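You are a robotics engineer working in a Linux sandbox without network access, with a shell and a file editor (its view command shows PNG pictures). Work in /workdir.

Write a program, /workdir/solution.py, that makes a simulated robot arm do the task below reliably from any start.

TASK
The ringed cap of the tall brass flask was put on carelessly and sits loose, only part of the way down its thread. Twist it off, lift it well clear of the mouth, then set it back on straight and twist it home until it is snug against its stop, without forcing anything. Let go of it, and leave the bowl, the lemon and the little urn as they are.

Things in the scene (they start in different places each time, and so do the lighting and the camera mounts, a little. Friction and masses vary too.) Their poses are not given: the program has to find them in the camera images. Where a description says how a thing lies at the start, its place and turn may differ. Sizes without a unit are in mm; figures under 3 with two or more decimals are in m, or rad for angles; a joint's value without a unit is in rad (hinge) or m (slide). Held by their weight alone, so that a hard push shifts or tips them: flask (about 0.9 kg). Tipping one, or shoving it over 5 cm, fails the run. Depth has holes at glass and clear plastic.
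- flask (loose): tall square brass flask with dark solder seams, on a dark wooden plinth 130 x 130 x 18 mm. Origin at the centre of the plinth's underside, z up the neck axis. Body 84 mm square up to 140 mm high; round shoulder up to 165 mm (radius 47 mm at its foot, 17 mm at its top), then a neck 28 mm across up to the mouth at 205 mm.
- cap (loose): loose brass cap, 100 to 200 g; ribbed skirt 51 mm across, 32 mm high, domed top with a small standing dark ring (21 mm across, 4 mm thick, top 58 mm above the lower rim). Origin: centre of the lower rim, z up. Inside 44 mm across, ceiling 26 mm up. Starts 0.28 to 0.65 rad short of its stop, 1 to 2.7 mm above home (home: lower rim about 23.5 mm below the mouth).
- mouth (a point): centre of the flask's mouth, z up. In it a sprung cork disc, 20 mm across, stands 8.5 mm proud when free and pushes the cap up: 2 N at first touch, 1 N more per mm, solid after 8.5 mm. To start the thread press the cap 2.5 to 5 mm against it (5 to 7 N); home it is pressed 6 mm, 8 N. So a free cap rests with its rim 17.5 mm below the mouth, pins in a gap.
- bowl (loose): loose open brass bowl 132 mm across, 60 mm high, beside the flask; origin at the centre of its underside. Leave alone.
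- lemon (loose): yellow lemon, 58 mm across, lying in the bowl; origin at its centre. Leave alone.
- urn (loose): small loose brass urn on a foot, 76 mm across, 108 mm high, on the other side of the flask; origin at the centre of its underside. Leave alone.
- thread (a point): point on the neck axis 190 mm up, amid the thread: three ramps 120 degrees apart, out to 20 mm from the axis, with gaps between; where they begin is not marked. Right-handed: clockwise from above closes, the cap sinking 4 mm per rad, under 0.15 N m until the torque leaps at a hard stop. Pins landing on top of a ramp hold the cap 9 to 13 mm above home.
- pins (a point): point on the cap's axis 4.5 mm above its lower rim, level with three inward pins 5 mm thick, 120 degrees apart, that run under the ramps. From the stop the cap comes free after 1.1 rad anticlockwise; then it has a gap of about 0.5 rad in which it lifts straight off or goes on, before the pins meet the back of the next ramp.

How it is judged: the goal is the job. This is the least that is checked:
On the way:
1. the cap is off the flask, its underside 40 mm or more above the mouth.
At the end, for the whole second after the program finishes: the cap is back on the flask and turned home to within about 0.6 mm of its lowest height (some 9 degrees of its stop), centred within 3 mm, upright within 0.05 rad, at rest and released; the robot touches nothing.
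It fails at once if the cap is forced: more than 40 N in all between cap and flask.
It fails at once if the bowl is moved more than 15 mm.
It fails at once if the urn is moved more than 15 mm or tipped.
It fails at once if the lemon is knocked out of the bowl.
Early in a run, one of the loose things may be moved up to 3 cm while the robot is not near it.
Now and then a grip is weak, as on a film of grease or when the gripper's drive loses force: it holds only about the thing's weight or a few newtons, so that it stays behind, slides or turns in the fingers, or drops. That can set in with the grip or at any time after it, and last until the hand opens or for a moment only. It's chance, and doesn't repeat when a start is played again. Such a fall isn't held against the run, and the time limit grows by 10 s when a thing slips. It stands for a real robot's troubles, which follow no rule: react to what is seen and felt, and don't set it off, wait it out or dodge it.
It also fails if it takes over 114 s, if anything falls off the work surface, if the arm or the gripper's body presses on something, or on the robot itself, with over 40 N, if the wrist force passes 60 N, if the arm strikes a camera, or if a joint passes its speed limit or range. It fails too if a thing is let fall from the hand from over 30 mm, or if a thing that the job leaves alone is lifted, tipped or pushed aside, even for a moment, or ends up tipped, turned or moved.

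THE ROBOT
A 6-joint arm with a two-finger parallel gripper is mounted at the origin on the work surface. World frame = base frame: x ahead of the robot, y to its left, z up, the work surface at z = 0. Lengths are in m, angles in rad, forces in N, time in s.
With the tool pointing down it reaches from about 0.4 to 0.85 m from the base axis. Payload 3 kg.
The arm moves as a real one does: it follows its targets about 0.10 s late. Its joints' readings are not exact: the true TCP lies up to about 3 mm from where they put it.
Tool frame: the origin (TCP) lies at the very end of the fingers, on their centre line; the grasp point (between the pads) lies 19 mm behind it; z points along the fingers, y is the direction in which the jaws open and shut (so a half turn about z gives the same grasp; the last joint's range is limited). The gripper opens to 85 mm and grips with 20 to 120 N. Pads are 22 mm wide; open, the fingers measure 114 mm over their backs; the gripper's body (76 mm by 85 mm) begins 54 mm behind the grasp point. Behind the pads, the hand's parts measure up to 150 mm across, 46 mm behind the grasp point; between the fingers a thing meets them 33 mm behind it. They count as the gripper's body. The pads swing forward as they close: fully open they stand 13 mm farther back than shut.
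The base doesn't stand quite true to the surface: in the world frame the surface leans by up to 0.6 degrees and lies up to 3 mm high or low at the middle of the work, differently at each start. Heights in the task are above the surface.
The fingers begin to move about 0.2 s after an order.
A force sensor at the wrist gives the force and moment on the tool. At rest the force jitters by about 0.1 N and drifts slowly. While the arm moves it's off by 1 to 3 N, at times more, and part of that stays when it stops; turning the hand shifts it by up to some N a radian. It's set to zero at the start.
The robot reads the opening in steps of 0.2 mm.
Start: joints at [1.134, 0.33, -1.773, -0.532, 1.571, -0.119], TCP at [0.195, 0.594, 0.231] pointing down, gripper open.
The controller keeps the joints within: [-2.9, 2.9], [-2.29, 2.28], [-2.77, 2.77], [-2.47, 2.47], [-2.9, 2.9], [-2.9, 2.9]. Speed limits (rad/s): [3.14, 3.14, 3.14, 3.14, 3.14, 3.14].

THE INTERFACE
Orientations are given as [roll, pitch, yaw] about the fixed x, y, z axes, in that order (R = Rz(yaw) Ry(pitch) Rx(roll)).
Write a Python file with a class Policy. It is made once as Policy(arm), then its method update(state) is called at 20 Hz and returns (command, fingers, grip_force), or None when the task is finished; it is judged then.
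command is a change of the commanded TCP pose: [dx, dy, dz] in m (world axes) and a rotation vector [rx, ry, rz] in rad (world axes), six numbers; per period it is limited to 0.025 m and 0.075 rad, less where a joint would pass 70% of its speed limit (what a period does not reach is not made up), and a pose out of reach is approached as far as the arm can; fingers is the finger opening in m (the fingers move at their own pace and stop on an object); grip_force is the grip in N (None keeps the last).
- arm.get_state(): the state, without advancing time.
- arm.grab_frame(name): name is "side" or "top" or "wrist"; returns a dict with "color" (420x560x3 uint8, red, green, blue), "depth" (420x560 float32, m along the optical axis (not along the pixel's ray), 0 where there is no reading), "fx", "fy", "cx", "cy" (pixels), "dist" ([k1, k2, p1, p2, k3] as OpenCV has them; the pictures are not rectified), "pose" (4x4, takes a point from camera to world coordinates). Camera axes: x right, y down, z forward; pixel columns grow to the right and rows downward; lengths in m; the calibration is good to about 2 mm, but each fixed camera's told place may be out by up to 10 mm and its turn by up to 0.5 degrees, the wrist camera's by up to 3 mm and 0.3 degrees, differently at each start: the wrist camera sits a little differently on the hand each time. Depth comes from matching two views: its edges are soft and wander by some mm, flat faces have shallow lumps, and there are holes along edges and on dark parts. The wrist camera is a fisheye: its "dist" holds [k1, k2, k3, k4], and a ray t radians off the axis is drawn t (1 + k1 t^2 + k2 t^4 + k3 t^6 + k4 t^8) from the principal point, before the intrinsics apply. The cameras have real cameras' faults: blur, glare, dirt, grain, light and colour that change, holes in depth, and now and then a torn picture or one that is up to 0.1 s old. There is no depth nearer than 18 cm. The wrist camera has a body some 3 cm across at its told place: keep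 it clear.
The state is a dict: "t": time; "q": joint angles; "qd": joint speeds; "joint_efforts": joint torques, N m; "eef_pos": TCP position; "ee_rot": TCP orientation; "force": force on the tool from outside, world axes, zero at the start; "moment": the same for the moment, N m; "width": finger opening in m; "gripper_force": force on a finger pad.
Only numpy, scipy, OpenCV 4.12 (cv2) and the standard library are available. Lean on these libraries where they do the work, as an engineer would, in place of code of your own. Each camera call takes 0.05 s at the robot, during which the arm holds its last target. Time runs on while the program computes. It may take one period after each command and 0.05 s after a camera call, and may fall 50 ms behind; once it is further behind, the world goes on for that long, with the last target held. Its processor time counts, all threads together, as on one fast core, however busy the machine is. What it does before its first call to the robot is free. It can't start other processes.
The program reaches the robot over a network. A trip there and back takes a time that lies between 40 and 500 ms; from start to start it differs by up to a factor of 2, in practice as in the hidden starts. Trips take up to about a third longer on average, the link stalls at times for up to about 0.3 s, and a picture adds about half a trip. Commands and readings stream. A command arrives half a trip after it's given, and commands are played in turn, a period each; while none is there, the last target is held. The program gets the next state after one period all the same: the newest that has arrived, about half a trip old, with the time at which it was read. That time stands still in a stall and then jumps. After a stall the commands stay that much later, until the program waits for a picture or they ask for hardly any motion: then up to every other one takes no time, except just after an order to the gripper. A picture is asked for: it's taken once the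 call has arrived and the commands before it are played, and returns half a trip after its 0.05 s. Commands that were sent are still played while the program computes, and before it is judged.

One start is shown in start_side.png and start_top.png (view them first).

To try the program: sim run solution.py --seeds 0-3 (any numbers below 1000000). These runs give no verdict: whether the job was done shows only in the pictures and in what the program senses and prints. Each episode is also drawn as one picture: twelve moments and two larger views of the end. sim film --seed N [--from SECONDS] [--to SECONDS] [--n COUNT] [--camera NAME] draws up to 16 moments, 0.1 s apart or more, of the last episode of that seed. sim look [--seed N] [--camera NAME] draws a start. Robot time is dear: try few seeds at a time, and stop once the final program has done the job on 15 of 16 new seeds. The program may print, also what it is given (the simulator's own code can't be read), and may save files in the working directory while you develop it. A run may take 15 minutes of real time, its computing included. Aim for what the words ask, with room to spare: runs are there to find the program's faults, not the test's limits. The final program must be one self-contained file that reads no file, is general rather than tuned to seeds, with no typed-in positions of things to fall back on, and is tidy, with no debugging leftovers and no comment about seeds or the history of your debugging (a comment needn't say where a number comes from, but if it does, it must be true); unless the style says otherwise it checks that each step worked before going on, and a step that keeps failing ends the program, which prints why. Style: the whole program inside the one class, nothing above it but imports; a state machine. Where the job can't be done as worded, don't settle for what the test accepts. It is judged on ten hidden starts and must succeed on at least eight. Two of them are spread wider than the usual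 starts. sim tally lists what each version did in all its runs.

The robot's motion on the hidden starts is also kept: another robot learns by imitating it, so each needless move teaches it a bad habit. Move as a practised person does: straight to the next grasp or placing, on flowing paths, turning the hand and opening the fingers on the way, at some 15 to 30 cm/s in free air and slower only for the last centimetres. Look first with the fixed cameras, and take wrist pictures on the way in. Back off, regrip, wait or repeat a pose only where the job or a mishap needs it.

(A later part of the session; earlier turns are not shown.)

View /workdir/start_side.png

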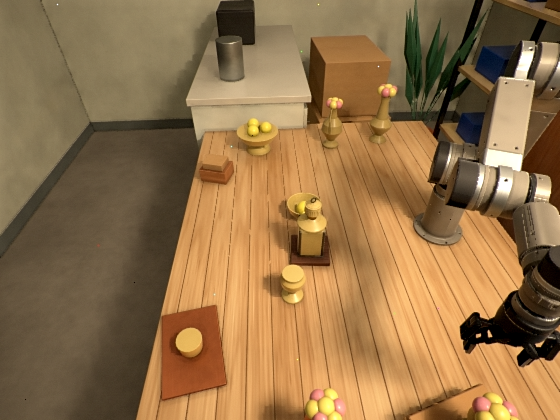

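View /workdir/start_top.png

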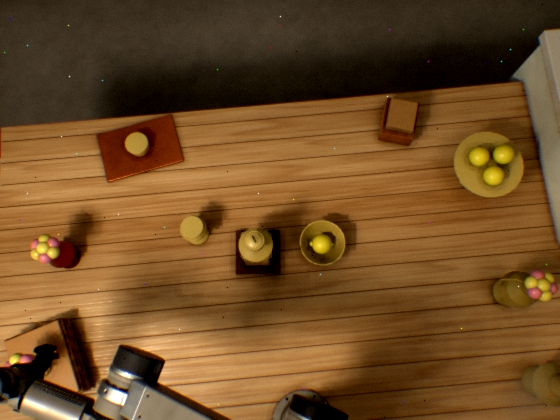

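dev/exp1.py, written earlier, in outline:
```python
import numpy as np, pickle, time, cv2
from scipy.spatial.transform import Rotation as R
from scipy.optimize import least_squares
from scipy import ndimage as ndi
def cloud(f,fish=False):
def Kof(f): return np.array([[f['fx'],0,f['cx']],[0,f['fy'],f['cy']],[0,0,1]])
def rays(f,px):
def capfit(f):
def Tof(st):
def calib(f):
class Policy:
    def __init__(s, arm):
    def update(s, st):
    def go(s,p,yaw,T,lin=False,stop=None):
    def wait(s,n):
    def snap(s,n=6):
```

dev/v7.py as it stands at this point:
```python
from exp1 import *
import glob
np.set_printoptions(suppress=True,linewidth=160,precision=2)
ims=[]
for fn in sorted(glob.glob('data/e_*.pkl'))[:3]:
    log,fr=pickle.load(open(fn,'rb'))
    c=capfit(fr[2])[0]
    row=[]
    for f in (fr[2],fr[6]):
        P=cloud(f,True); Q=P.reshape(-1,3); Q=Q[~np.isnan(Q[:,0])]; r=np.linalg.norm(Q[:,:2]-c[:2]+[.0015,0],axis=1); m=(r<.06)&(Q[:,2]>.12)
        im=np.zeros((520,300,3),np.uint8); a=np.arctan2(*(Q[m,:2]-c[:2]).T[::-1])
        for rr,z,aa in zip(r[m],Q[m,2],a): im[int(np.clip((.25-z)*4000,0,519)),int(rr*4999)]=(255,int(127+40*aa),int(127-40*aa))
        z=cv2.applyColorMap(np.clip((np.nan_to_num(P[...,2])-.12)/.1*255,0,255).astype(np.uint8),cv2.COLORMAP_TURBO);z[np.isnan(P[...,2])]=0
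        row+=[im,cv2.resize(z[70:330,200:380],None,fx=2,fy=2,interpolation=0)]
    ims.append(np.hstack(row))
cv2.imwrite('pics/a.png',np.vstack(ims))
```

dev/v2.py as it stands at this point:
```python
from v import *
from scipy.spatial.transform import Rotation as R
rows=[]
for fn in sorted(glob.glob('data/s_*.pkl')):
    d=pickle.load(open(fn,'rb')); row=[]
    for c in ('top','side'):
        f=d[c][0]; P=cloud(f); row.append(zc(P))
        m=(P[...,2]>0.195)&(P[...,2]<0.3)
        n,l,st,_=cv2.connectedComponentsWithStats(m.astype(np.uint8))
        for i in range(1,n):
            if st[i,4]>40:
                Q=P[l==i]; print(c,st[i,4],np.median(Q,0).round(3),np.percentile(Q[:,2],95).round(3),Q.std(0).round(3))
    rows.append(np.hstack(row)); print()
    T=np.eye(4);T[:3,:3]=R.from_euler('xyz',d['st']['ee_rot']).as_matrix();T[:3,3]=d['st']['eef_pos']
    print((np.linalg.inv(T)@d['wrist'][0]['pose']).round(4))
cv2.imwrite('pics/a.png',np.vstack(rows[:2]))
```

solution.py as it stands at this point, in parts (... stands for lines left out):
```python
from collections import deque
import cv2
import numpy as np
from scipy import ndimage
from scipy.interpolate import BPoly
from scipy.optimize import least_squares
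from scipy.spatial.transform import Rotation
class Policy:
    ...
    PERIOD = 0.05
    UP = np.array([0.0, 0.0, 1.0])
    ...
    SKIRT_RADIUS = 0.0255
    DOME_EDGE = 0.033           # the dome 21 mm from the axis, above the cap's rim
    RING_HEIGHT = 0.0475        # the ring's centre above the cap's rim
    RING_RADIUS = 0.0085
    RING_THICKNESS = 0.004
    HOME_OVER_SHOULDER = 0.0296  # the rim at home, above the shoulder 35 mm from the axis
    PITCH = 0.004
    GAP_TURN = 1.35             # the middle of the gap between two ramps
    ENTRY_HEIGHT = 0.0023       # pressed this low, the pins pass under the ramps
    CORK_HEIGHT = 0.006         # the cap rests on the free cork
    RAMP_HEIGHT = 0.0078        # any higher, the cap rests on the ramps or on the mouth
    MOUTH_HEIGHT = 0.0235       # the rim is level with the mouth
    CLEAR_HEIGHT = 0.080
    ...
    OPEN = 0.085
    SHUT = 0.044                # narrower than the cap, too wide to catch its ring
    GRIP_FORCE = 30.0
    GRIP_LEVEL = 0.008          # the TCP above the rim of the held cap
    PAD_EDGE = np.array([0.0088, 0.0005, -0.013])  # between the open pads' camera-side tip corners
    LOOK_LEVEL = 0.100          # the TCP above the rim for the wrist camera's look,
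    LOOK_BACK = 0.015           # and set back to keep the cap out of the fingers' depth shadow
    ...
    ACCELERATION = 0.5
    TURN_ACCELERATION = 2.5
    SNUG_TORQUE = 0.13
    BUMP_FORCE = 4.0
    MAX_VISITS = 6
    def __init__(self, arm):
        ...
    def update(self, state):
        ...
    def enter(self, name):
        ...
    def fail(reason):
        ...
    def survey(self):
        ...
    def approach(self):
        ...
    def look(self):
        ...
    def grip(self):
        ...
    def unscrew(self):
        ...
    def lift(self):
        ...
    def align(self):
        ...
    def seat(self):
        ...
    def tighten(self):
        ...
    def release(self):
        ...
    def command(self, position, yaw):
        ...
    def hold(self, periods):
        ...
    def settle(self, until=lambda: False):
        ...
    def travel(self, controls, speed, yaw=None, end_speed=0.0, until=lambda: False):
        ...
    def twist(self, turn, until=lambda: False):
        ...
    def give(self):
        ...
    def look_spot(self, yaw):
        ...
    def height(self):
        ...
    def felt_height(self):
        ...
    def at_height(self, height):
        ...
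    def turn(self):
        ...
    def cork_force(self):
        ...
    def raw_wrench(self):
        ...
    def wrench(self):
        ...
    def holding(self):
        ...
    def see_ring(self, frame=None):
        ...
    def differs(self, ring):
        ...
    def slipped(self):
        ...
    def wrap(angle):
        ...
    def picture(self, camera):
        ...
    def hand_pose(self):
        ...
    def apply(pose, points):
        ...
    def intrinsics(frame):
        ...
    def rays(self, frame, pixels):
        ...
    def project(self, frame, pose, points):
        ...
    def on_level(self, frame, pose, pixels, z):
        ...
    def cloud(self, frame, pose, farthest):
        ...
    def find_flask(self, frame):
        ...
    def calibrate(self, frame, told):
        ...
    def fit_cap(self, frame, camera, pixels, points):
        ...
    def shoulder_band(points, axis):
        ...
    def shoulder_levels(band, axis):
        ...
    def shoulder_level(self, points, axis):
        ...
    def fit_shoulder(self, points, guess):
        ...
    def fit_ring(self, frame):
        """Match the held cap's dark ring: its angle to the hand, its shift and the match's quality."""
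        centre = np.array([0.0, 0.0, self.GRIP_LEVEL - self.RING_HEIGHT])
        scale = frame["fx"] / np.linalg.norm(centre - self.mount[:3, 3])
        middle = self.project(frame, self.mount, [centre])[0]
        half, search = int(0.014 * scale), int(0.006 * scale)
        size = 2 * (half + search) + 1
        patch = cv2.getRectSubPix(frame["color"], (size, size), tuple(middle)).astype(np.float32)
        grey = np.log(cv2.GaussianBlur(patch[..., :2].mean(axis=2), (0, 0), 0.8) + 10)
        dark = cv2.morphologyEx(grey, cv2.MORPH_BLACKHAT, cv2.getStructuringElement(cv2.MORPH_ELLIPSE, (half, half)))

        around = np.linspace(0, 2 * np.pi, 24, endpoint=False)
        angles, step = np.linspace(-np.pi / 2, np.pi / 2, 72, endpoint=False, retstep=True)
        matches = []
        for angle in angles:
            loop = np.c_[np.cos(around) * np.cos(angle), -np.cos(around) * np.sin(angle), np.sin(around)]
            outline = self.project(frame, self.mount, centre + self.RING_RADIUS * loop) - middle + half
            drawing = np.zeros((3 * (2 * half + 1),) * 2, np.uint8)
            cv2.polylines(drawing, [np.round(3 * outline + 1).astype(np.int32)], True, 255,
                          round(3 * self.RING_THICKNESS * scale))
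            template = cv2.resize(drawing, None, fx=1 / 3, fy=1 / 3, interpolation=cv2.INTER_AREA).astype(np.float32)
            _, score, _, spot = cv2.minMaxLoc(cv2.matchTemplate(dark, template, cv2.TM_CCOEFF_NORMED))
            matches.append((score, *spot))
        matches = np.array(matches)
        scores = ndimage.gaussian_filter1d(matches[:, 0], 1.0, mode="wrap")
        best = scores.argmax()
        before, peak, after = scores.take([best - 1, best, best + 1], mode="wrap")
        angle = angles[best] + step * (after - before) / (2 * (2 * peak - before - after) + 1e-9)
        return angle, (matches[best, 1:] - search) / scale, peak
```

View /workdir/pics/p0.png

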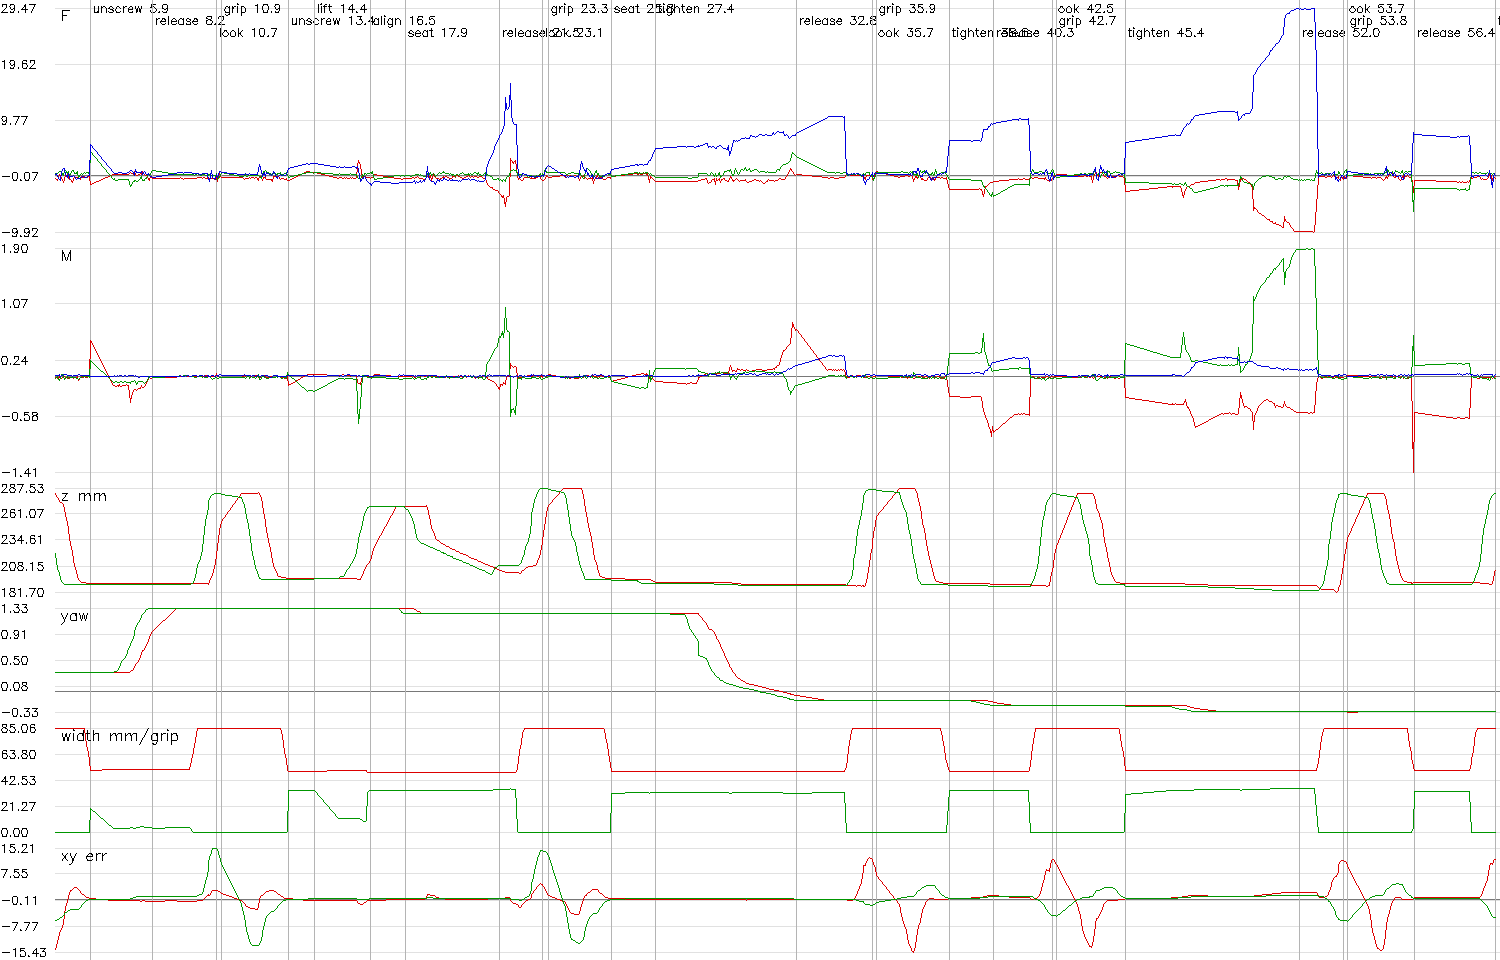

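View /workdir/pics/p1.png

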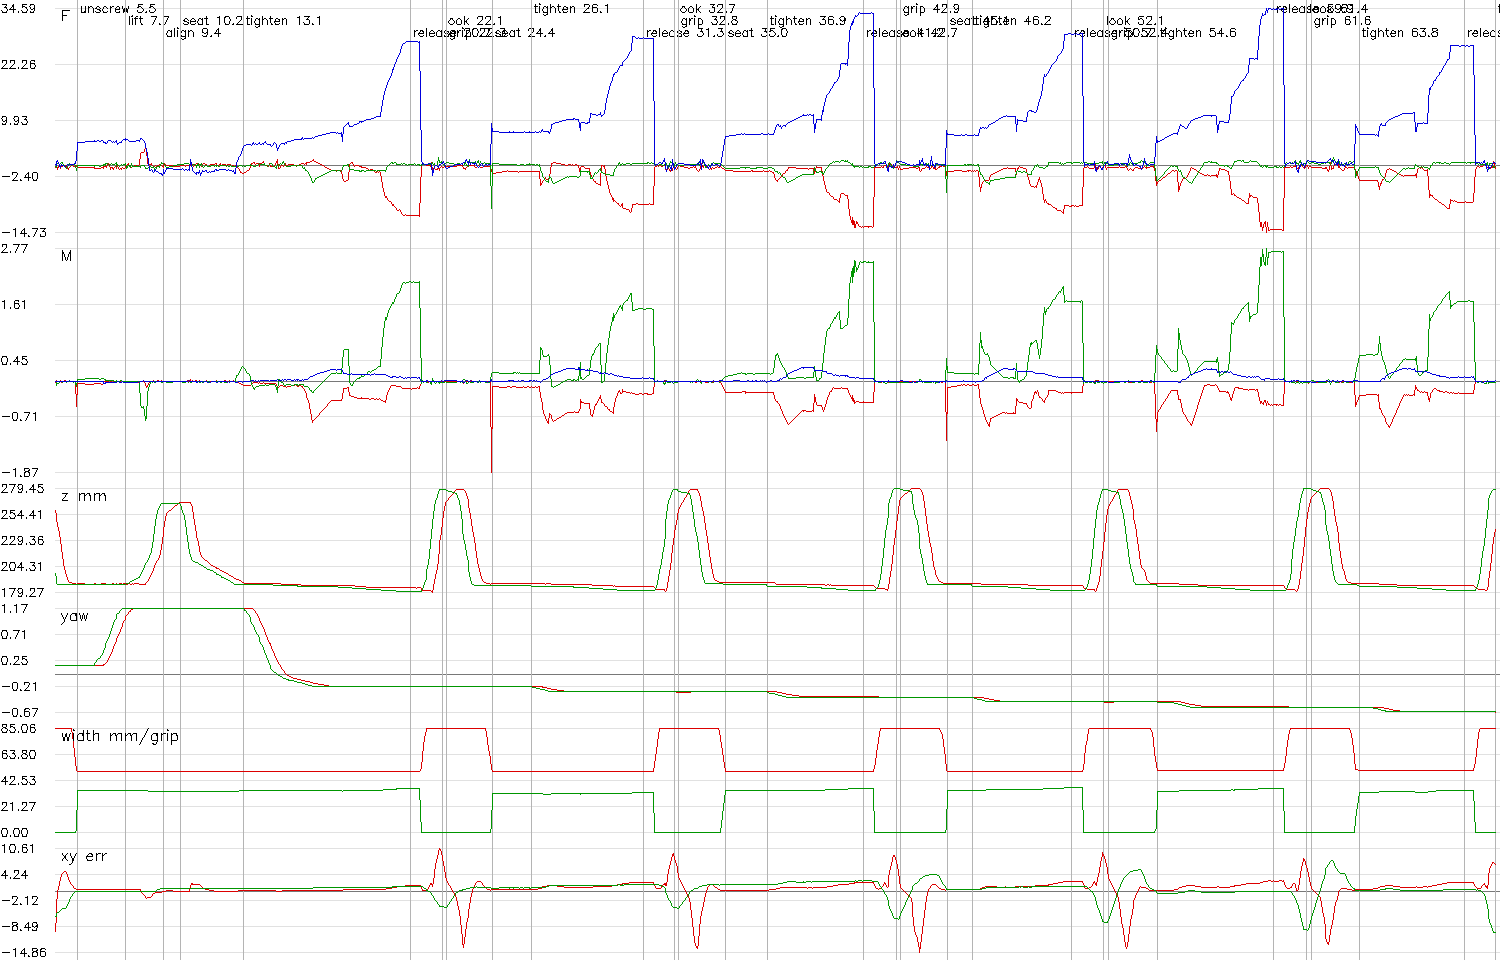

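```bash
cd /workdir; cat > dev/d.py <<'E'
import numpy as np,pickle,glob,sys
from exp1 import Tof
np.set_printoptions(suppress=True,linewidth=200,precision=2)
fn=sorted(glob.glob('data/r_*.pkl'))[int(sys.argv[1])]; log,fr=pickle.load(open(fn,'rb'))
for l in log[::int(sys.argv[4])]:
    if float(sys.argv[2])<=l['t']<=float(sys.argv[3]): print('%.2f %-8s'%(l['t'],l['ph']),l['p']*1e3,(l['eef_pos']-l['p'])*1e3,'%.3f %.3f'%(l['y'],l['ee_rot'][2]),l['force'],l['moment'],'%.1f %.0f'%(l['width']*1e3,l['gripper_force']))
for f in fr:
    if 'ph' in f: print(f['ph'],(np.linalg.inv(Tof(f['st']))@f['pose'])[:3,3]*1e3,(f['st']['eef_pos']-f['cmd'])*1e3)
E
python3 dev/d.py -1 2.5 23 3
```

View /workdir/pics/w0.png

```text
2.55 approach [507.98 130.61 294.29] [-74.21 107.94  19.11] 0.255 0.480 [-0.31 -0.36  1.82] [ 0.01  0.01 -0.01] 85.1 0
2.76 approach [524.57 106.06 287.93] [-61.74  83.68  16.61] 0.202 0.378 [ 0.22  0.09 -0.1 ] [ 0.   -0.01  0.01] 85.1 0
2.92 approach [534.94  90.71 283.45] [-46.35  61.25  14.68] 0.169 0.296 [ 0.07 -0.09  0.79] [-0.02 -0.01 -0.  ] 85.1 0
3.02 approach [539.18  84.44 281.51] [-36.37  46.57  12.01] 0.155 0.252 [ 0.44 -0.25  0.34] [-0.03 -0.02  0.01] 85.1 0
3.17 look     [539.21  84.4  281.5 ] [-20.47  23.37   6.17] 0.155 0.205 [-0.69 -0.47 -0.27] [-0.03 -0.01  0.  ] 85.1 0
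3.38 grip     [539.97  84.58 280.52] [-5.03  3.59  2.26] 0.155 0.164 [-0.11  0.32 -0.24] [-0.02 -0.04  0.01] 85.1 0
3.94 grip     [546.6   86.19 271.56] [-7.46 -1.54 10.45] 0.155 0.156 [-0.14  0.18  0.25] [ 0.01 -0.02  0.02] 85.1 0
4.10 grip     [557.3   88.78 253.41] [-18.07  -4.13  28.65] 0.155 0.155 [-0.25  0.05  0.2 ] [-0.01 -0.01  0.01] 85.1 0
4.24 grip     [564.42  90.5  232.2 ] [-23.43  -5.82  47.94] 0.155 0.155 [-0.73  0.46  0.37] [-0.01  0.02  0.01] 85.1 0
4.40 grip     [566.89  91.1  209.87] [-17.69  -6.27  59.32] 0.155 0.152 [-0.27  0.37  0.66] [0.02 0.02 0.01] 85.1 0
4.55 grip     [567.19  91.17 192.26] [-5.58 -6.09 60.6 ] 0.155 0.148 [-0.6  -0.62 -0.13] [-0.07 -0.02  0.01] 85.1 0
4.68 grip     [567.19  91.17 186.02] [ 1.97 -4.85 49.88] 0.155 0.147 [-0.04  0.11 -0.04] [-0.01 -0.02  0.  ] 85.1 0
4.83 grip     [567.19  91.17 186.02] [ 4.48 -4.26 28.65] 0.155 0.147 [-0.33  0.51 -0.08] [ 0.   -0.01  0.01] 85.1 0
5.01 grip     [567.19  91.17 186.02] [ 4.61 -4.06  9.32] 0.155 0.148 [-0.3  -0.68 -0.14] [-0.01 -0.02  0.  ] 85.1 0
5.15 grip     [567.19  91.17 186.02] [ 2.58 -2.35  2.84] 0.155 0.151 [-0.58  0.3   0.13] [ 0.02 -0.01  0.02] 85.1 0
5.29 grip     [567.19  91.17 186.02] [ 1.38 -0.9   1.69] 0.155 0.153 [-0.14  0.06  0.09] [ 0.01 -0.    0.01] 79.4 0
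5.45 grip     [567.19  91.17 186.02] [ 0.62 -0.1   0.99] 0.155 0.155 [-0.29  0.01  0.25] [ 0.01 -0.01  0.01] 57.4 0
6.22 unscrew  [567.19  91.17 186.02] [0.53 0.05 0.94] 0.155 0.155 [-0.57 -0.13  5.1 ] [-0.05  0.06  0.  ] 49.6 34
6.30 unscrew  [567.19  91.17 186.02] [0.54 0.04 0.96] 0.182 0.155 [-0.58 -0.17  5.21] [-0.04  0.06  0.01] 49.6 34
6.45 unscrew  [567.19  91.17 186.02] [0.53 0.05 0.94] 0.259 0.155 [-0.8  -0.15  5.45] [-0.03  0.06 -0.01] 49.6 34
6.68 unscrew  [567.19  91.17 186.02] [0.55 0.04 0.97] 0.378 0.156 [-0.7  -0.02  5.24] [-0.04  0.06 -0.01] 49.6 34
6.79 unscrew  [567.19  91.17 186.02] [0.52 0.06 0.94] 0.526 0.188 [-0.37 -0.04  4.8 ] [-0.    0.04 -0.01] 49.6 34
6.98 unscrew  [567.19  91.17 186.02] [0.53 0.05 0.94] 0.689 0.303 [0.15 0.02 5.35] [-0.01  0.02 -0.03] 49.6 34
7.12 unscrew  [567.19  91.17 186.02] [0.53 0.06 0.97] 0.849 0.420 [-0.49  0.11  5.04] [-0.01  0.02 -0.01] 49.6 34
7.28 unscrew  [567.19  91.17 186.02] [0.55 0.03 0.96] 0.990 0.584 [-0.1   0.52  5.31] [ 0.    0.02 -0.01] 49.6 34
7.43 unscrew  [567.19  91.17 186.02] [0.53 0.04 0.95] 1.096 0.724 [-0.92 -0.26  5.07] [-0.02  0.01 -0.01] 49.6 34
7.57 unscrew  [567.19  91.17 186.02] [0.53 0.06 0.95] 1.156 0.859 [-0.6  -0.11  5.32] [-0.01  0.01 -0.01] 49.6 34
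7.72 lift     [567.19  91.17 186.62] [0.55 0.03 0.35] 1.168 0.995 [-0.29  0.3   5.44] [-0.    0.   -0.02] 49.6 34
7.88 lift     [567.19  91.17 188.42] [ 0.55  0.05 -1.41] 1.168 1.104 [-0.33 -0.1   5.26] [-0.02 -0.   -0.02] 49.6 34
8.03 lift     [567.19  91.17 190.22] [ 0.54  0.04 -3.24] 1.168 1.152 [-0.37 -0.41  5.26] [-0.02  0.01 -0.02] 49.6 34
8.18 lift     [567.19  91.17 192.02] [ 0.55  0.05 -5.02] 1.168 1.161 [-0.08 -0.15  5.38] [-0.02  0.01 -0.01] 49.6 34
8.32 lift     [567.19  91.17 193.67] [ 0.52  0.04 -6.72] 1.168 1.161 [ 0.04 -0.29  5.28] [-0.01 -0.   -0.03] 49.6 34
8.47 lift     [567.19  91.17 199.37] [ -0.43   0.02 -12.92] 1.168 1.162 [ 2.71 -0.18  5.56] [ 0.   -0.53  0.01] 49.6 34
8.60 lift     [567.19  91.17 205.37] [ -1.31  -0.03 -18.4 ] 1.168 1.161 [ 4.01 -0.64  4.5 ] [-0.07 -0.8   0.  ] 49.6 34
8.76 lift     [567.19  91.17 210.22] [ -1.56  -0.05 -19.71] 1.168 1.165 [ 0.03 -0.44  0.76] [-0.06 -0.13 -0.  ] 49.6 34
8.92 lift     [567.19  91.17 223.87] [ -0.92  -0.03 -25.53] 1.168 1.166 [-0.11 -0.62 -1.09] [ 0.01 -0.02  0.  ] 49.6 33
9.07 lift     [567.19  91.17 245.91] [ -0.29  -0.   -39.88] 1.168 1.167 [-0.16 -0.44 -1.07] [ 0.01  0.01 -0.02] 49.6 33
9.23 lift     [567.19  91.17 260.92] [ -0.29   0.57 -47.97] 1.168 1.169 [ 0.22 -0.45 -1.78] [ 0.01 -0.    0.  ] 49.6 33
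9.38 lift     [567.19  91.17 264.67] [ -0.14   0.6  -36.55] 1.168 1.169 [-0.39  0.27 -2.29] [ 0.01 -0.01  0.01] 49.6 33
9.49 align    [567.19  91.17 264.67] [  0.01   0.59 -19.66] 1.168 1.169 [ 0.35  0.07 -1.76] [ 0.01 -0.01 -0.  ] 49.6 33
10.21 seat     [567.19  91.17 263.42] [-0.04  0.62  1.78] 1.168 1.169 [-0.09  0.09 -0.97] [ 0.   -0.   -0.01] 49.6 33
10.37 seat     [567.19  91.17 252.17] [-0.02  0.58 13.06] 1.168 1.170 [-0.11  0.26 -1.23] [ 0.   -0.01  0.  ] 49.6 33
10.53 seat     [567.19  91.17 230.92] [-0.02  0.6  34.31] 1.168 1.170 [-0.09  0.37 -1.08] [ 0.02 -0.    0.  ] 49.6 33
10.67 seat     [567.19  91.17 214.27] [ 0.95  0.62 51.66] 1.168 1.170 [-0.14  0.33  1.22] [ 0.03 -0.02  0.  ] 49.6 33
10.76 seat     [567.19  91.17 209.17] [ 1.74  0.62 50.11] 1.168 1.170 [-0.08 -0.14 -0.9 ] [0.   0.01 0.  ] 49.6 33
10.95 seat     [567.19  91.17 207.37] [ 1.6   0.65 25.16] 1.168 1.170 [ 0.42 -0.43 -1.65] [ 0.01 -0.01 -0.01] 49.6 33
11.12 seat     [567.19  91.17 205.57] [ 1.4   0.64 10.66] 1.168 1.170 [-0.15 -0.16 -2.18] [-0.   -0.01 -0.  ] 49.6 33
11.26 seat     [567.19  91.17 203.77] [0.8  0.61 7.83] 1.168 1.170 [ 0.29 -0.55 -1.43] [ 0.01 -0.   -0.01] 49.6 33
11.37 seat     [567.19  91.17 201.97] [0.49 0.62 7.34] 1.168 1.170 [ 0.1  -0.11 -1.28] [ 0.01  0.01 -0.01] 49.6 33
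11.57 seat     [567.19  91.17 200.17] [0.17 0.59 5.68] 1.168 1.170 [ 0.13 -0.28 -1.55] [ 0.01 -0.01 -0.01] 49.6 33
11.73 seat     [567.19  91.17 198.37] [0.06 0.6  5.29] 1.168 1.170 [ 0.24 -0.23 -1.34] [-0.01  0.    0.  ] 49.6 33
11.86 seat     [567.19  91.17 196.57] [0.03 0.6  5.49] 1.168 1.170 [-0.16 -0.03 -1.09] [-0.    0.01 -0.01] 49.6 33
12.02 seat     [567.19  91.17 194.77] [0.02 0.58 5.35] 1.168 1.170 [ 0.31 -0.05 -0.9 ] [ 0.   -0.01  0.  ] 49.6 33
12.11 seat     [567.19  91.17 192.97] [-0.01  0.61  6.12] 1.168 1.170 [ 0.13 -0.05 -0.91] [ 0.01  0.01 -0.  ] 49.6 33
12.32 seat     [567.19  91.17 191.17] [-0.01  0.61  5.53] 1.168 1.170 [ 0.22 -0.15 -1.24] [ 0.01 -0.01 -0.01] 49.6 33
12.47 seat     [567.19  91.17 189.37] [-0.01  0.59  5.51] 1.168 1.170 [ 0.08 -0.04 -1.11] [ 0.01 -0.01 -0.  ] 49.6 33
12.62 seat     [567.19  91.17 187.57] [0.   0.59 5.64] 1.168 1.170 [-0.09 -0.34 -1.28] [ 0.02 -0.    0.  ] 49.6 33
12.74 seat     [567.19  91.17 186.97] [0.03 0.59 4.75] 1.168 1.170 [-0.6  -0.23  0.35] [-0.02  0.13 -0.01] 49.6 33
12.92 seat     [567.19  91.17 186.97] [0.18 0.6  2.91] 1.168 1.170 [-1.68 -0.17  2.22] [-0.05  0.23  0.  ] 49.6 34
13.06 tighten  [567.17  91.17 186.97] [0.2  0.61 1.26] 1.162 1.170 [-1.82 -0.13  3.83] [-0.08  0.3  -0.  ] 49.6 34
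13.22 tighten  [567.12  91.15 186.97] [0.26 0.62 0.83] 1.106 1.169 [-1.37 -0.11  4.43] [-0.08  0.22  0.  ] 49.6 34
13.38 tighten  [567.1   91.15 186.97] [0.25 0.6  0.77] 0.993 1.169 [-0.51 -0.14  4.44] [-0.08  0.08 -0.01] 49.6 34
13.53 tighten  [567.1   91.15 186.97] [0.22 0.62 0.75] 0.858 1.144 [ 0.52 -0.27  4.95] [-0.02 -0.14  0.02] 49.6 34
13.68 tighten  [567.1   91.15 186.97] [0.14 0.62 0.66] 0.723 1.071 [ 0.45 -0.04  4.49] [-0.02 -0.1   0.01] 49.6 34
13.80 tighten  [567.1   91.15 186.97] [0.13 0.62 0.67] 0.588 0.969 [-0.22  0.36  5.01] [-0.02 -0.08  0.  ] 49.6 34
13.97 tighten  [567.1   91.15 186.97] [0.12 0.65 0.64] 0.453 0.820 [0.87 0.22 4.54] [-0.03 -0.09  0.02] 49.6 34
14.12 tighten  [567.1   91.15 186.97] [0.12 0.61 0.63] 0.318 0.678 [-0.05 -0.05  4.68] [-0.03 -0.07  0.02] 49.6 34
14.27 tighten  [567.1   91.15 186.52] [0.1  0.63 1.07] 0.183 0.550 [0.32 0.02 4.58] [-0.05 -0.06  0.01] 49.6 34
14.35 tighten  [567.1   91.15 186.04] [0.12 0.63 1.57] 0.079 0.475 [-0.31  0.35  4.14] [-0.04 -0.06  0.02] 49.6 34
14.57 tighten  [567.1   91.15 185.72] [0.02 0.63 1.78] 0.009 0.273 [ 0.52 -0.74  4.59] [-0.07 -0.13  0.02] 49.6 34
14.72 tighten  [567.1   91.15 185.51] [0.02 0.62 1.5 ] -0.038 0.146 [-0.62  0.4   4.47] [-0.09  0.02  0.03] 49.6 34
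14.87 tighten  [567.1   91.15 185.36] [0.1  0.63 1.32] -0.069 0.059 [-0.35  0.69  4.82] [-0.09 -0.04  0.03] 49.6 34
15.03 tighten  [567.1   91.15 185.27] [0.13 0.62 1.11] -0.090 -0.007 [-0.04 -0.22  4.76] [-0.11 -0.06  0.02] 49.6 34
15.11 tighten  [567.1   91.15 185.2 ] [0.11 0.6  1.05] -0.105 -0.032 [ 0.05 -0.25  5.2 ] [-0.11 -0.05  0.04] 49.6 34
15.33 tighten  [567.1   91.15 185.14] [0.14 0.65 0.97] -0.120 -0.077 [ 0.18 -0.09  5.49] [-0.09 -0.08  0.03] 49.6 34
15.47 tighten  [567.1   91.15 185.08] [0.14 0.61 0.98] -0.135 -0.084 [-0.1  -0.23  5.66] [-0.09 -0.07  0.03] 49.6 34
15.59 tighten  [567.1   91.15 185.02] [0.16 0.6  1.02] -0.150 -0.096 [ 0.17 -0.15  5.66] [-0.09 -0.07  0.02] 49.6 34
15.78 tighten  [567.1   91.15 184.96] [0.17 0.62 1.  ] -0.165 -0.114 [ 0.32 -0.71  5.74] [-0.14 -0.07  0.03] 49.6 34
15.91 tighten  [567.11  91.13 184.9 ] [0.18 0.63 1.04] -0.180 -0.128 [ 0.22 -1.09  5.87] [-0.25 -0.1   0.05] 49.6 34
16.00 tighten  [567.13  91.08 184.84] [0.16 0.67 1.05] -0.195 -0.137 [ 0.66 -1.54  5.76] [-0.39 -0.13  0.06] 49.6 34
16.20 tighten  [567.17  90.92 184.78] [0.19 0.77 1.11] -0.210 -0.157 [ 1.02 -3.85  6.02] [-0.85 -0.24  0.12] 49.6 34
16.36 tighten  [567.22  90.75 184.67] [0.15 0.96 1.18] -0.220 -0.172 [ 0.84 -3.02  6.25] [-0.76 -0.16  0.15] 49.6 34
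17.18 tighten  [567.22  90.75 184.44] [0.17 1.   1.22] -0.220 -0.219 [-1.24 -1.19  7.1 ] [-0.39  0.17  0.25] 49.6 34
17.31 tighten  [567.22  90.75 184.22] [0.17 1.   1.45] -0.220 -0.219 [-1.13 -1.34  7.06] [-0.38  0.18  0.24] 49.6 34
17.47 tighten  [567.22  90.75 183.99] [0.14 1.   1.64] -0.220 -0.219 [-1.27 -1.31  7.06] [-0.39  0.16  0.24] 49.6 34
17.62 tighten  [567.22  90.75 183.77] [0.38 1.02 1.85] -0.220 -0.219 [-3.3  -0.02  8.3 ] [-0.14  0.61  0.17] 49.6 34
17.63 tighten  [567.22  90.75 183.54] [0.4  1.04 2.08] -0.220 -0.219 [-3.58 -0.17  8.59] [-0.15  0.66  0.18] 49.6 34
17.84 tighten  [567.22  90.75 183.32] [0.55 1.02 2.07] -0.220 -0.219 [-3.25  0.03  9.3 ] [-0.12  0.67  0.15] 49.6 34
18.03 tighten  [567.22  90.75 183.09] [0.44 0.99 2.09] -0.220 -0.219 [ 0.49 -1.04  8.48] [-0.3  -0.09  0.15] 49.6 34
18.21 tighten  [567.22  90.75 182.87] [0.44 1.03 1.99] -0.220 -0.219 [-0.14 -1.22  9.04] [-0.33  0.03  0.14] 49.6 34
18.36 tighten  [567.22  90.75 182.64] [0.46 0.99 1.98] -0.220 -0.219 [-0.24 -1.31  9.5 ] [-0.34  0.09  0.15] 49.6 34
18.49 tighten  [567.22  90.75 182.42] [0.47 1.   1.96] -0.220 -0.219 [-0.6  -1.09  9.51] [-0.35  0.1   0.15] 49.6 34
18.54 tighten  [567.22  90.75 182.19] [0.45 1.   2.08] -0.220 -0.219 [-0.59 -1.37  9.92] [-0.34  0.12  0.15] 49.6 34
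18.81 tighten  [567.22  90.75 181.97] [0.47 1.01 1.98] -0.220 -0.219 [-1.16 -1.22 10.15] [-0.36  0.2   0.15] 49.6 34
18.92 tighten  [567.22  90.75 181.74] [0.45 1.   2.05] -0.220 -0.219 [-0.99 -1.17 10.3 ] [-0.35  0.23  0.15] 49.6 34
19.12 tighten  [567.22  90.75 181.52] [0.45 1.02 1.95] -0.220 -0.219 [-1.61 -1.39 10.67] [-0.36  0.27  0.15] 49.6 34
19.23 tighten  [567.22  90.75 181.29] [0.47 1.   2.03] -0.220 -0.219 [-1.48 -1.27 10.74] [-0.36  0.31  0.15] 49.6 34
19.43 tighten  [567.22  90.75 181.07] [0.55 1.   2.15] -0.220 -0.219 [-5.56 -1.25 14.95] [-0.42  1.04  0.15] 49.6 34
19.55 tighten  [567.22  90.75 180.84] [0.62 1.01 2.38] -0.220 -0.219 [-7.14 -0.83 17.03] [-0.33  1.3   0.12] 49.6 35
19.66 tighten  [567.22  90.75 180.62] [0.71 1.03 2.58] -0.220 -0.219 [-7.68  0.01 18.49] [-0.2   1.45  0.11] 49.6 35
19.86 tighten  [567.22  90.75 180.39] [0.89 1.07 2.81] -0.220 -0.219 [-8.93  0.4  21.  ] [-0.08  1.64  0.09] 49.6 35
20.02 tighten  [567.22  90.75 180.17] [1.02 1.07 3.  ] -0.220 -0.219 [-9.51  0.41 23.05] [-0.1   1.78  0.09] 49.6 35
20.09 tighten  [567.22  90.75 180.17] [1.07 1.11 2.99] -0.220 -0.219 [-9.94  0.17 23.97] [-0.1   1.83  0.08] 49.6 35
20.31 tighten  [567.22  90.75 180.17] [1.28 1.13 2.97] -0.220 -0.219 [-10.84   0.24  26.32] [-0.14  2.02  0.08] 49.6 35
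20.47 tighten  [567.22  90.75 180.17] [1.37 1.17 2.99] -0.220 -0.219 [-11.09   0.16  27.15] [-0.14  2.07  0.07] 49.6 36
20.62 tighten  [567.22  90.75 180.17] [1.37 1.15 2.98] -0.220 -0.219 [-11.01   0.13  27.12] [-0.14  2.07  0.08] 49.6 36
20.74 release  [567.22  90.75 180.17] [1.36 1.15 2.96] -0.220 -0.219 [-11.02   0.2   27.17] [-0.13  2.06  0.08] 49.6 36
20.92 release  [567.22  90.75 180.17] [1.35 1.17 2.94] -0.220 -0.219 [-11.17   0.02  27.12] [-0.13  2.06  0.08] 49.6 36
21.07 release  [567.22  90.75 180.17] [1.35 1.16 2.96] -0.220 -0.219 [-11.23   0.22  27.19] [-0.14  2.07  0.07] 49.6 36
21.21 release  [567.22  90.75 181.42] [ 0.16  1.13 -0.41] -0.220 -0.219 [0.06 0.38 0.2 ] [0.   0.02 0.01] 62.7 0
21.36 release  [567.12  90.78 192.68] [  0.3    0.35 -11.96] -0.220 -0.220 [-0.03  0.14  0.24] [-0.   -0.01  0.  ] 83.1 0
21.51 release  [566.32  90.98 215.17] [  1.13  -0.07 -34.46] -0.220 -0.220 [-0.14  0.14  0.27] [ 0.01  0.   -0.01] 85.1 0
21.66 release  [563.33  91.73 245.  ] [  1.12  -0.92 -65.73] -0.220 -0.220 [-1.25  0.52 -2.33] [ 0.    0.06 -0.  ] 85.1 0
21.81 release  [558.13  93.04 266.88] [  6.48  -2.26 -72.22] -0.220 -0.222 [-1.06 -0.1  -0.17] [ 0.   -0.03  0.01] 85.1 0
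21.96 release  [553.28  94.27 276.99] [ 10.38  -3.49 -56.48] -0.220 -0.221 [-1.23  0.49  0.14] [ 0.   -0.03  0.01] 85.1 0
22.09 look     [552.55  94.45 278.02] [  8.38  -3.73 -32.17] -0.220 -0.224 [-0.51  0.41  0.34] [ 0.   -0.02  0.01] 85.1 0
22.27 look     [552.55  94.45 278.02] [  3.99  -3.87 -13.79] -0.220 -0.226 [-0.38  0.39 -0.38] [ 0.   -0.    0.01] 85.1 0
22.78 grip     [555.62  94.41 271.17] [-3.07 -0.17  6.99] -0.220 -0.221 [-0.11  0.29  0.24] [0.01 0.   0.  ] 85.1 0
22.98 grip     [561.94  94.31 253.53] [-9.37  0.26 24.89] -0.220 -0.221 [-0.05  0.25  0.38] [0.   0.   0.01] 85.1 0
look [  67.69   -8.92 -142.08] [-0.3   0.24  0.43]
grip [  67.9    -8.9  -142.17] [0.53 0.03 0.96]
align [  67.9    -8.89 -142.21] [-0.09  0.59  0.46]
tighten [  67.81   -9.44 -142.18] [0.17 1.01 0.94]
look [  68.25   -7.82 -141.56] [-0.01 -0.6  -0.11]
grip [  67.9    -8.87 -142.17] [0.52 0.84 1.46]
tighten [  67.9    -9.42 -142.29] [0.94 1.46 1.7 ]
look [  68.55   -7.46 -140.63] [-0.15 -0.82 -0.62]
grip [  67.91   -8.87 -142.2 ] [0.27 1.63 1.28]
tighten [  67.89   -9.46 -142.27] [0.82 2.31 1.84]
look [  68.38   -7.96 -141.17] [-0.11 -0.26 -0.21]
grip [  67.89   -8.89 -142.19] [0.51 0.53 1.34]
tighten [  67.9    -9.49 -142.32] [1.06 1.03 1.7 ]
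look [  68.83   -7.54 -140.94] [-0.15 -0.56 -0.61]
grip [  67.9   -8.9 -142.2] [ 0.25 -0.51  0.78]
tighten [  67.69   -9.88 -142.47] [ 0.94 -0.18  1.19]
look [  68.66   -7.92 -141.15] [-0.13 -0.52 -0.44]
grip [  67.9    -8.88 -142.19] [0.45 0.09 1.16]
tighten [  67.77   -9.65 -142.37] [0.91 0.19 1.3 ]
```

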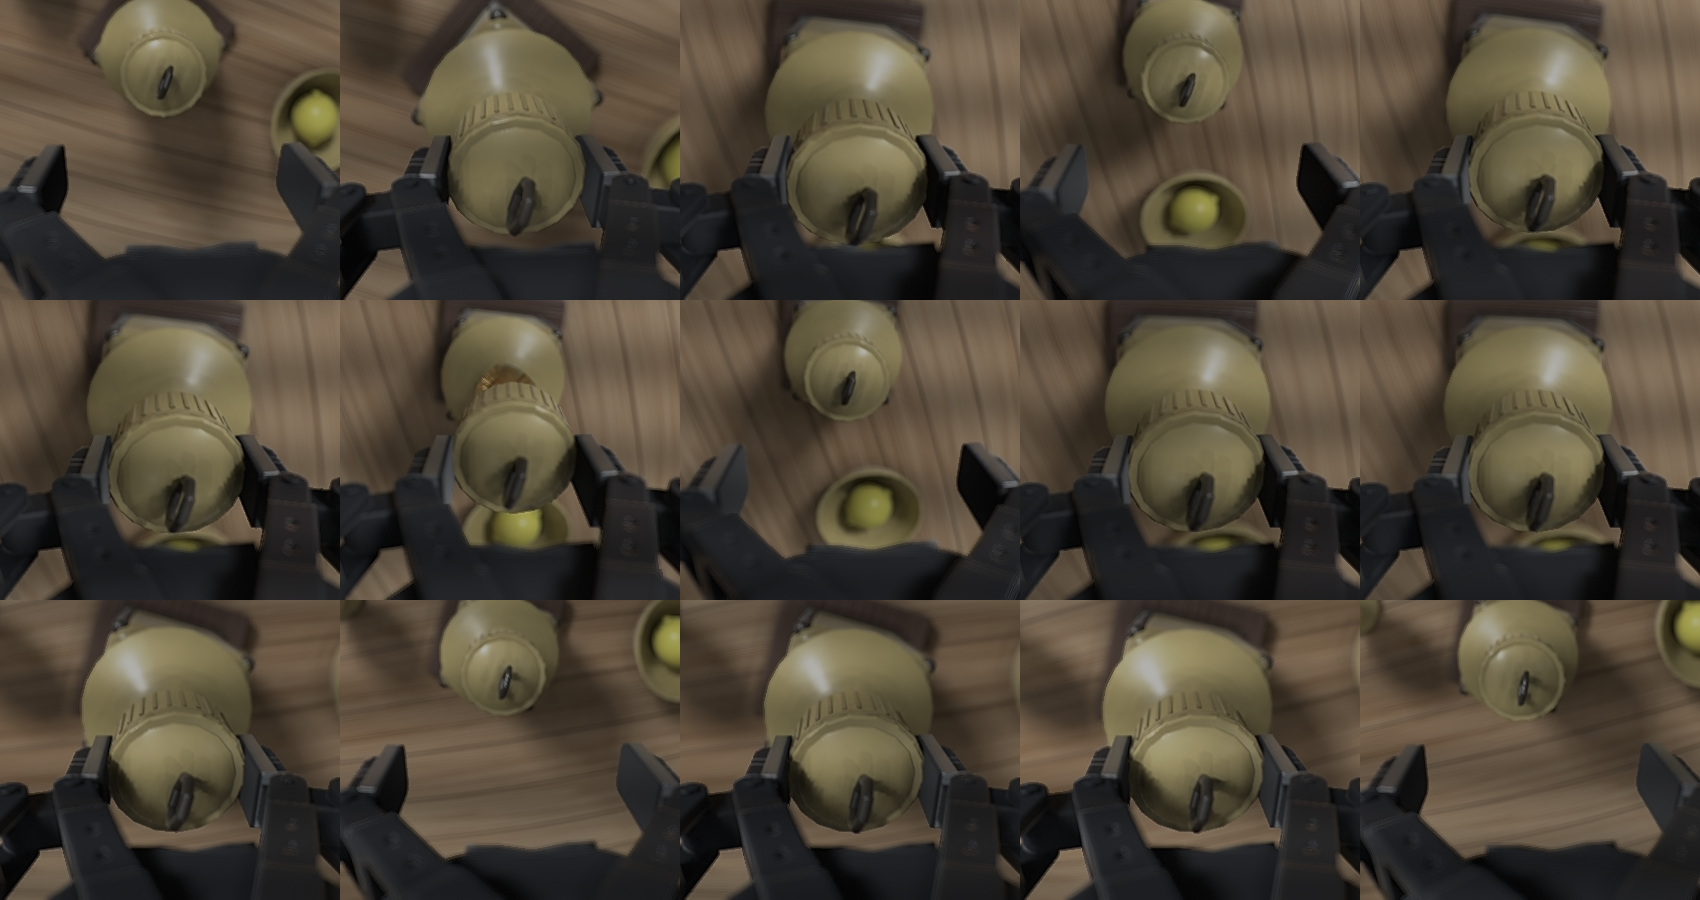

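```bash
cd /workdir; cat > dev/t2.py <<'E'
import sys; sys.path.insert(0,'.')
import numpy as np,cv2,pickle,glob,inspect,textwrap
import solution
from solution import *
from exp1 import Tof
np.set_printoptions(suppress=True,linewidth=250,precision=2)
src=textwrap.dedent(inspect.getsource(Policy.fit_ring))
import re
old=[l for l in src.split('\n') if l.strip().startswith('grey =')][0]
var={'lum':"np.log(cv2.GaussianBlur(patch[..., :2].mean(axis=2), (0, 0), 0.8) + 10)",
'yel':"np.log(np.maximum(cv2.GaussianBlur(patch[..., :2].mean(axis=2)-patch[...,2], (0, 0), 1.0),0) + 6)",
'mix':"np.log(np.maximum(cv2.GaussianBlur(patch[..., :2].mean(axis=2)-.8*patch[...,2], (0, 0), 1.0),0) + 4)",
'grn':"np.log(np.maximum(cv2.GaussianBlur(patch[..., 1]-patch[...,2], (0, 0), 1.0),0) + 6)"}
fn={}; DK=[]
for k,v in var.items():
    ns=dict(vars(solution),DK=DK); exec(src.replace(old,'    grey = '+v).replace('    around =','    DK.append((patch,dark))\n    around ='),ns); fn[k]=ns['fit_ring']
p=Policy(None); rows=[]
for name in sorted(glob.glob('data/e_*.pkl'))+sorted(glob.glob('data/r_*.pkl')):
    log,fr=pickle.load(open(name,'rb'))
    if 'e_' in name: p.mount=p.calibrate(fr[2],np.linalg.inv(Tof(fr[2]['st']))@fr[2]['pose']); fs=fr[4:9]
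    else: p.mount=fr[-1]['mount']; fs=[f for f in fr if f.get('ph','look') not in('look','survey')][:13]
    print(name,[f['ph'] for f in fs])
    for k in var:
        DK.clear(); r=[fn[k](p,f) for f in fs]; print('  ',k,np.array([a[0] for a in r]),'q',np.array([a[2] for a in r]))
        if k=='lum': rows.append(np.hstack([cv2.resize(a[0][...,::-1].astype(np.uint8),(120,120)) for a in DK]))
        if k in('lum','grn'): rows.append(np.hstack([cv2.cvtColor(cv2.resize((a[1]/a[1].max()*255).astype(np.uint8),(120,120)),8) for a in DK]))
W=max(r.shape[1] for r in rows); cv2.imwrite('pics/a.png',np.vstack([np.pad(r,((0,0),(0,W-r.shape[1]),(0,0))) for r in rows[-12:]]))
E
python3 dev/t2.py
```

View /workdir/pics/a.png

```text
data/e_1799218547348.pkl ['close', 'open', 'lift', 'lower', 'snug']
   lum [0.55 0.58 0.57 0.58 0.58] q [0.82 0.77 0.77 0.76 0.8 ]
   yel [0.54 0.56 0.56 0.56 0.54] q [0.83 0.87 0.86 0.87 0.85]
   mix [0.54 0.57 0.56 0.57 0.56] q [0.83 0.84 0.84 0.84 0.84]
   grn [0.55 0.57 0.56 0.56 0.55] q [0.83 0.88 0.88 0.88 0.85]
data/e_1799218549807.pkl ['close', 'open', 'lift', 'lower', 'snug']
   lum [0.84 0.82 0.8  0.82 0.84] q [0.77 0.84 0.81 0.83 0.79]
   yel [0.84 0.79 0.77 0.79 0.84] q [0.81 0.83 0.82 0.83 0.81]
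   mix [0.84 0.8  0.78 0.8  0.84] q [0.8  0.84 0.82 0.84 0.82]
   grn [0.84 0.79 0.77 0.79 0.84] q [0.82 0.84 0.82 0.84 0.82]
data/e_1799218551630.pkl ['close', 'open', 'lift', 'lower', 'snug']
   lum [0.28 0.24 0.23 0.24 0.27] q [0.79 0.75 0.75 0.75 0.83]
   yel [0.27 0.28 0.27 0.28 0.25] q [0.8  0.82 0.83 0.82 0.69]
   mix [0.27 0.27 0.26 0.27 0.26] q [0.8  0.8  0.81 0.8  0.83]
   grn [0.27 0.28 0.27 0.28 0.26] q [0.8  0.83 0.83 0.83 0.71]
data/r_1799219160535.pkl ['grip', 'unscrew', 'grip', 'unscrew', 'align', 'grip', 'seat', 'tighten', 'grip', 'tighten', 'grip', 'grip', 'tighten']
   lum [-0.31 -0.28 -0.3  -0.26 -0.23 -0.3  -0.3  -0.35 -0.26 -0.38 -0.37 -0.38 -0.42] q [0.86 0.63 0.67 0.71 0.61 0.73 0.74 0.58 0.57 0.56 0.55 0.56 0.58]
   yel [-0.27 -0.3  -0.28 -0.27 -0.17 -0.25 -0.25 -0.26 -0.2  -0.21 -0.15 -0.14 -0.13] q [0.89 0.56 0.83 0.84 0.77 0.85 0.85 0.84 0.82 0.8  0.81 0.82 0.83]
   mix [-0.29 -0.31 -0.29 -0.28 -0.18 -0.26 -0.26 -0.28 -0.22 -0.24 -0.18 -0.18 -0.17] q [0.89 0.57 0.79 0.81 0.74 0.83 0.83 0.78 0.75 0.74 0.74 0.75 0.76]
   grn [-0.27 -0.3  -0.29 -0.27 -0.16 -0.25 -0.25 -0.26 -0.19 -0.2  -0.14 -0.14 -0.12] q [0.89 0.58 0.85 0.85 0.78 0.86 0.86 0.87 0.86 0.84 0.85 0.86 0.87]
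data/r_1799219165523.pkl ['grip', 'align', 'tighten', 'grip', 'tighten', 'grip', 'tighten', 'grip', 'tighten', 'grip', 'tighten', 'grip', 'tighten']
   lum [-0.37 -0.32 -0.32 -0.24 -0.23 -0.17 -0.17 -0.1  -0.1  -0.05 -0.06 -0.01 -0.  ] q [0.76 0.86 0.8  0.83 0.82 0.83 0.82 0.81 0.81 0.83 0.83 0.83 0.84]
   yel [-0.32 -0.3  -0.31 -0.24 -0.23 -0.18 -0.18 -0.1  -0.1  -0.05 -0.04  0.01  0.  ] q [0.83 0.89 0.81 0.84 0.84 0.82 0.84 0.82 0.81 0.82 0.83 0.83 0.85]
   mix [-0.34 -0.31 -0.31 -0.24 -0.23 -0.18 -0.17 -0.1  -0.1  -0.05 -0.05  0.   -0.  ] q [0.82 0.89 0.81 0.84 0.84 0.83 0.83 0.82 0.82 0.83 0.84 0.84 0.86]
   grn [-0.32 -0.3  -0.31 -0.24 -0.23 -0.19 -0.18 -0.11 -0.11 -0.05 -0.05  0.   -0.  ] q [0.84 0.89 0.82 0.85 0.85 0.83 0.84 0.82 0.82 0.82 0.84 0.84 0.86]
```

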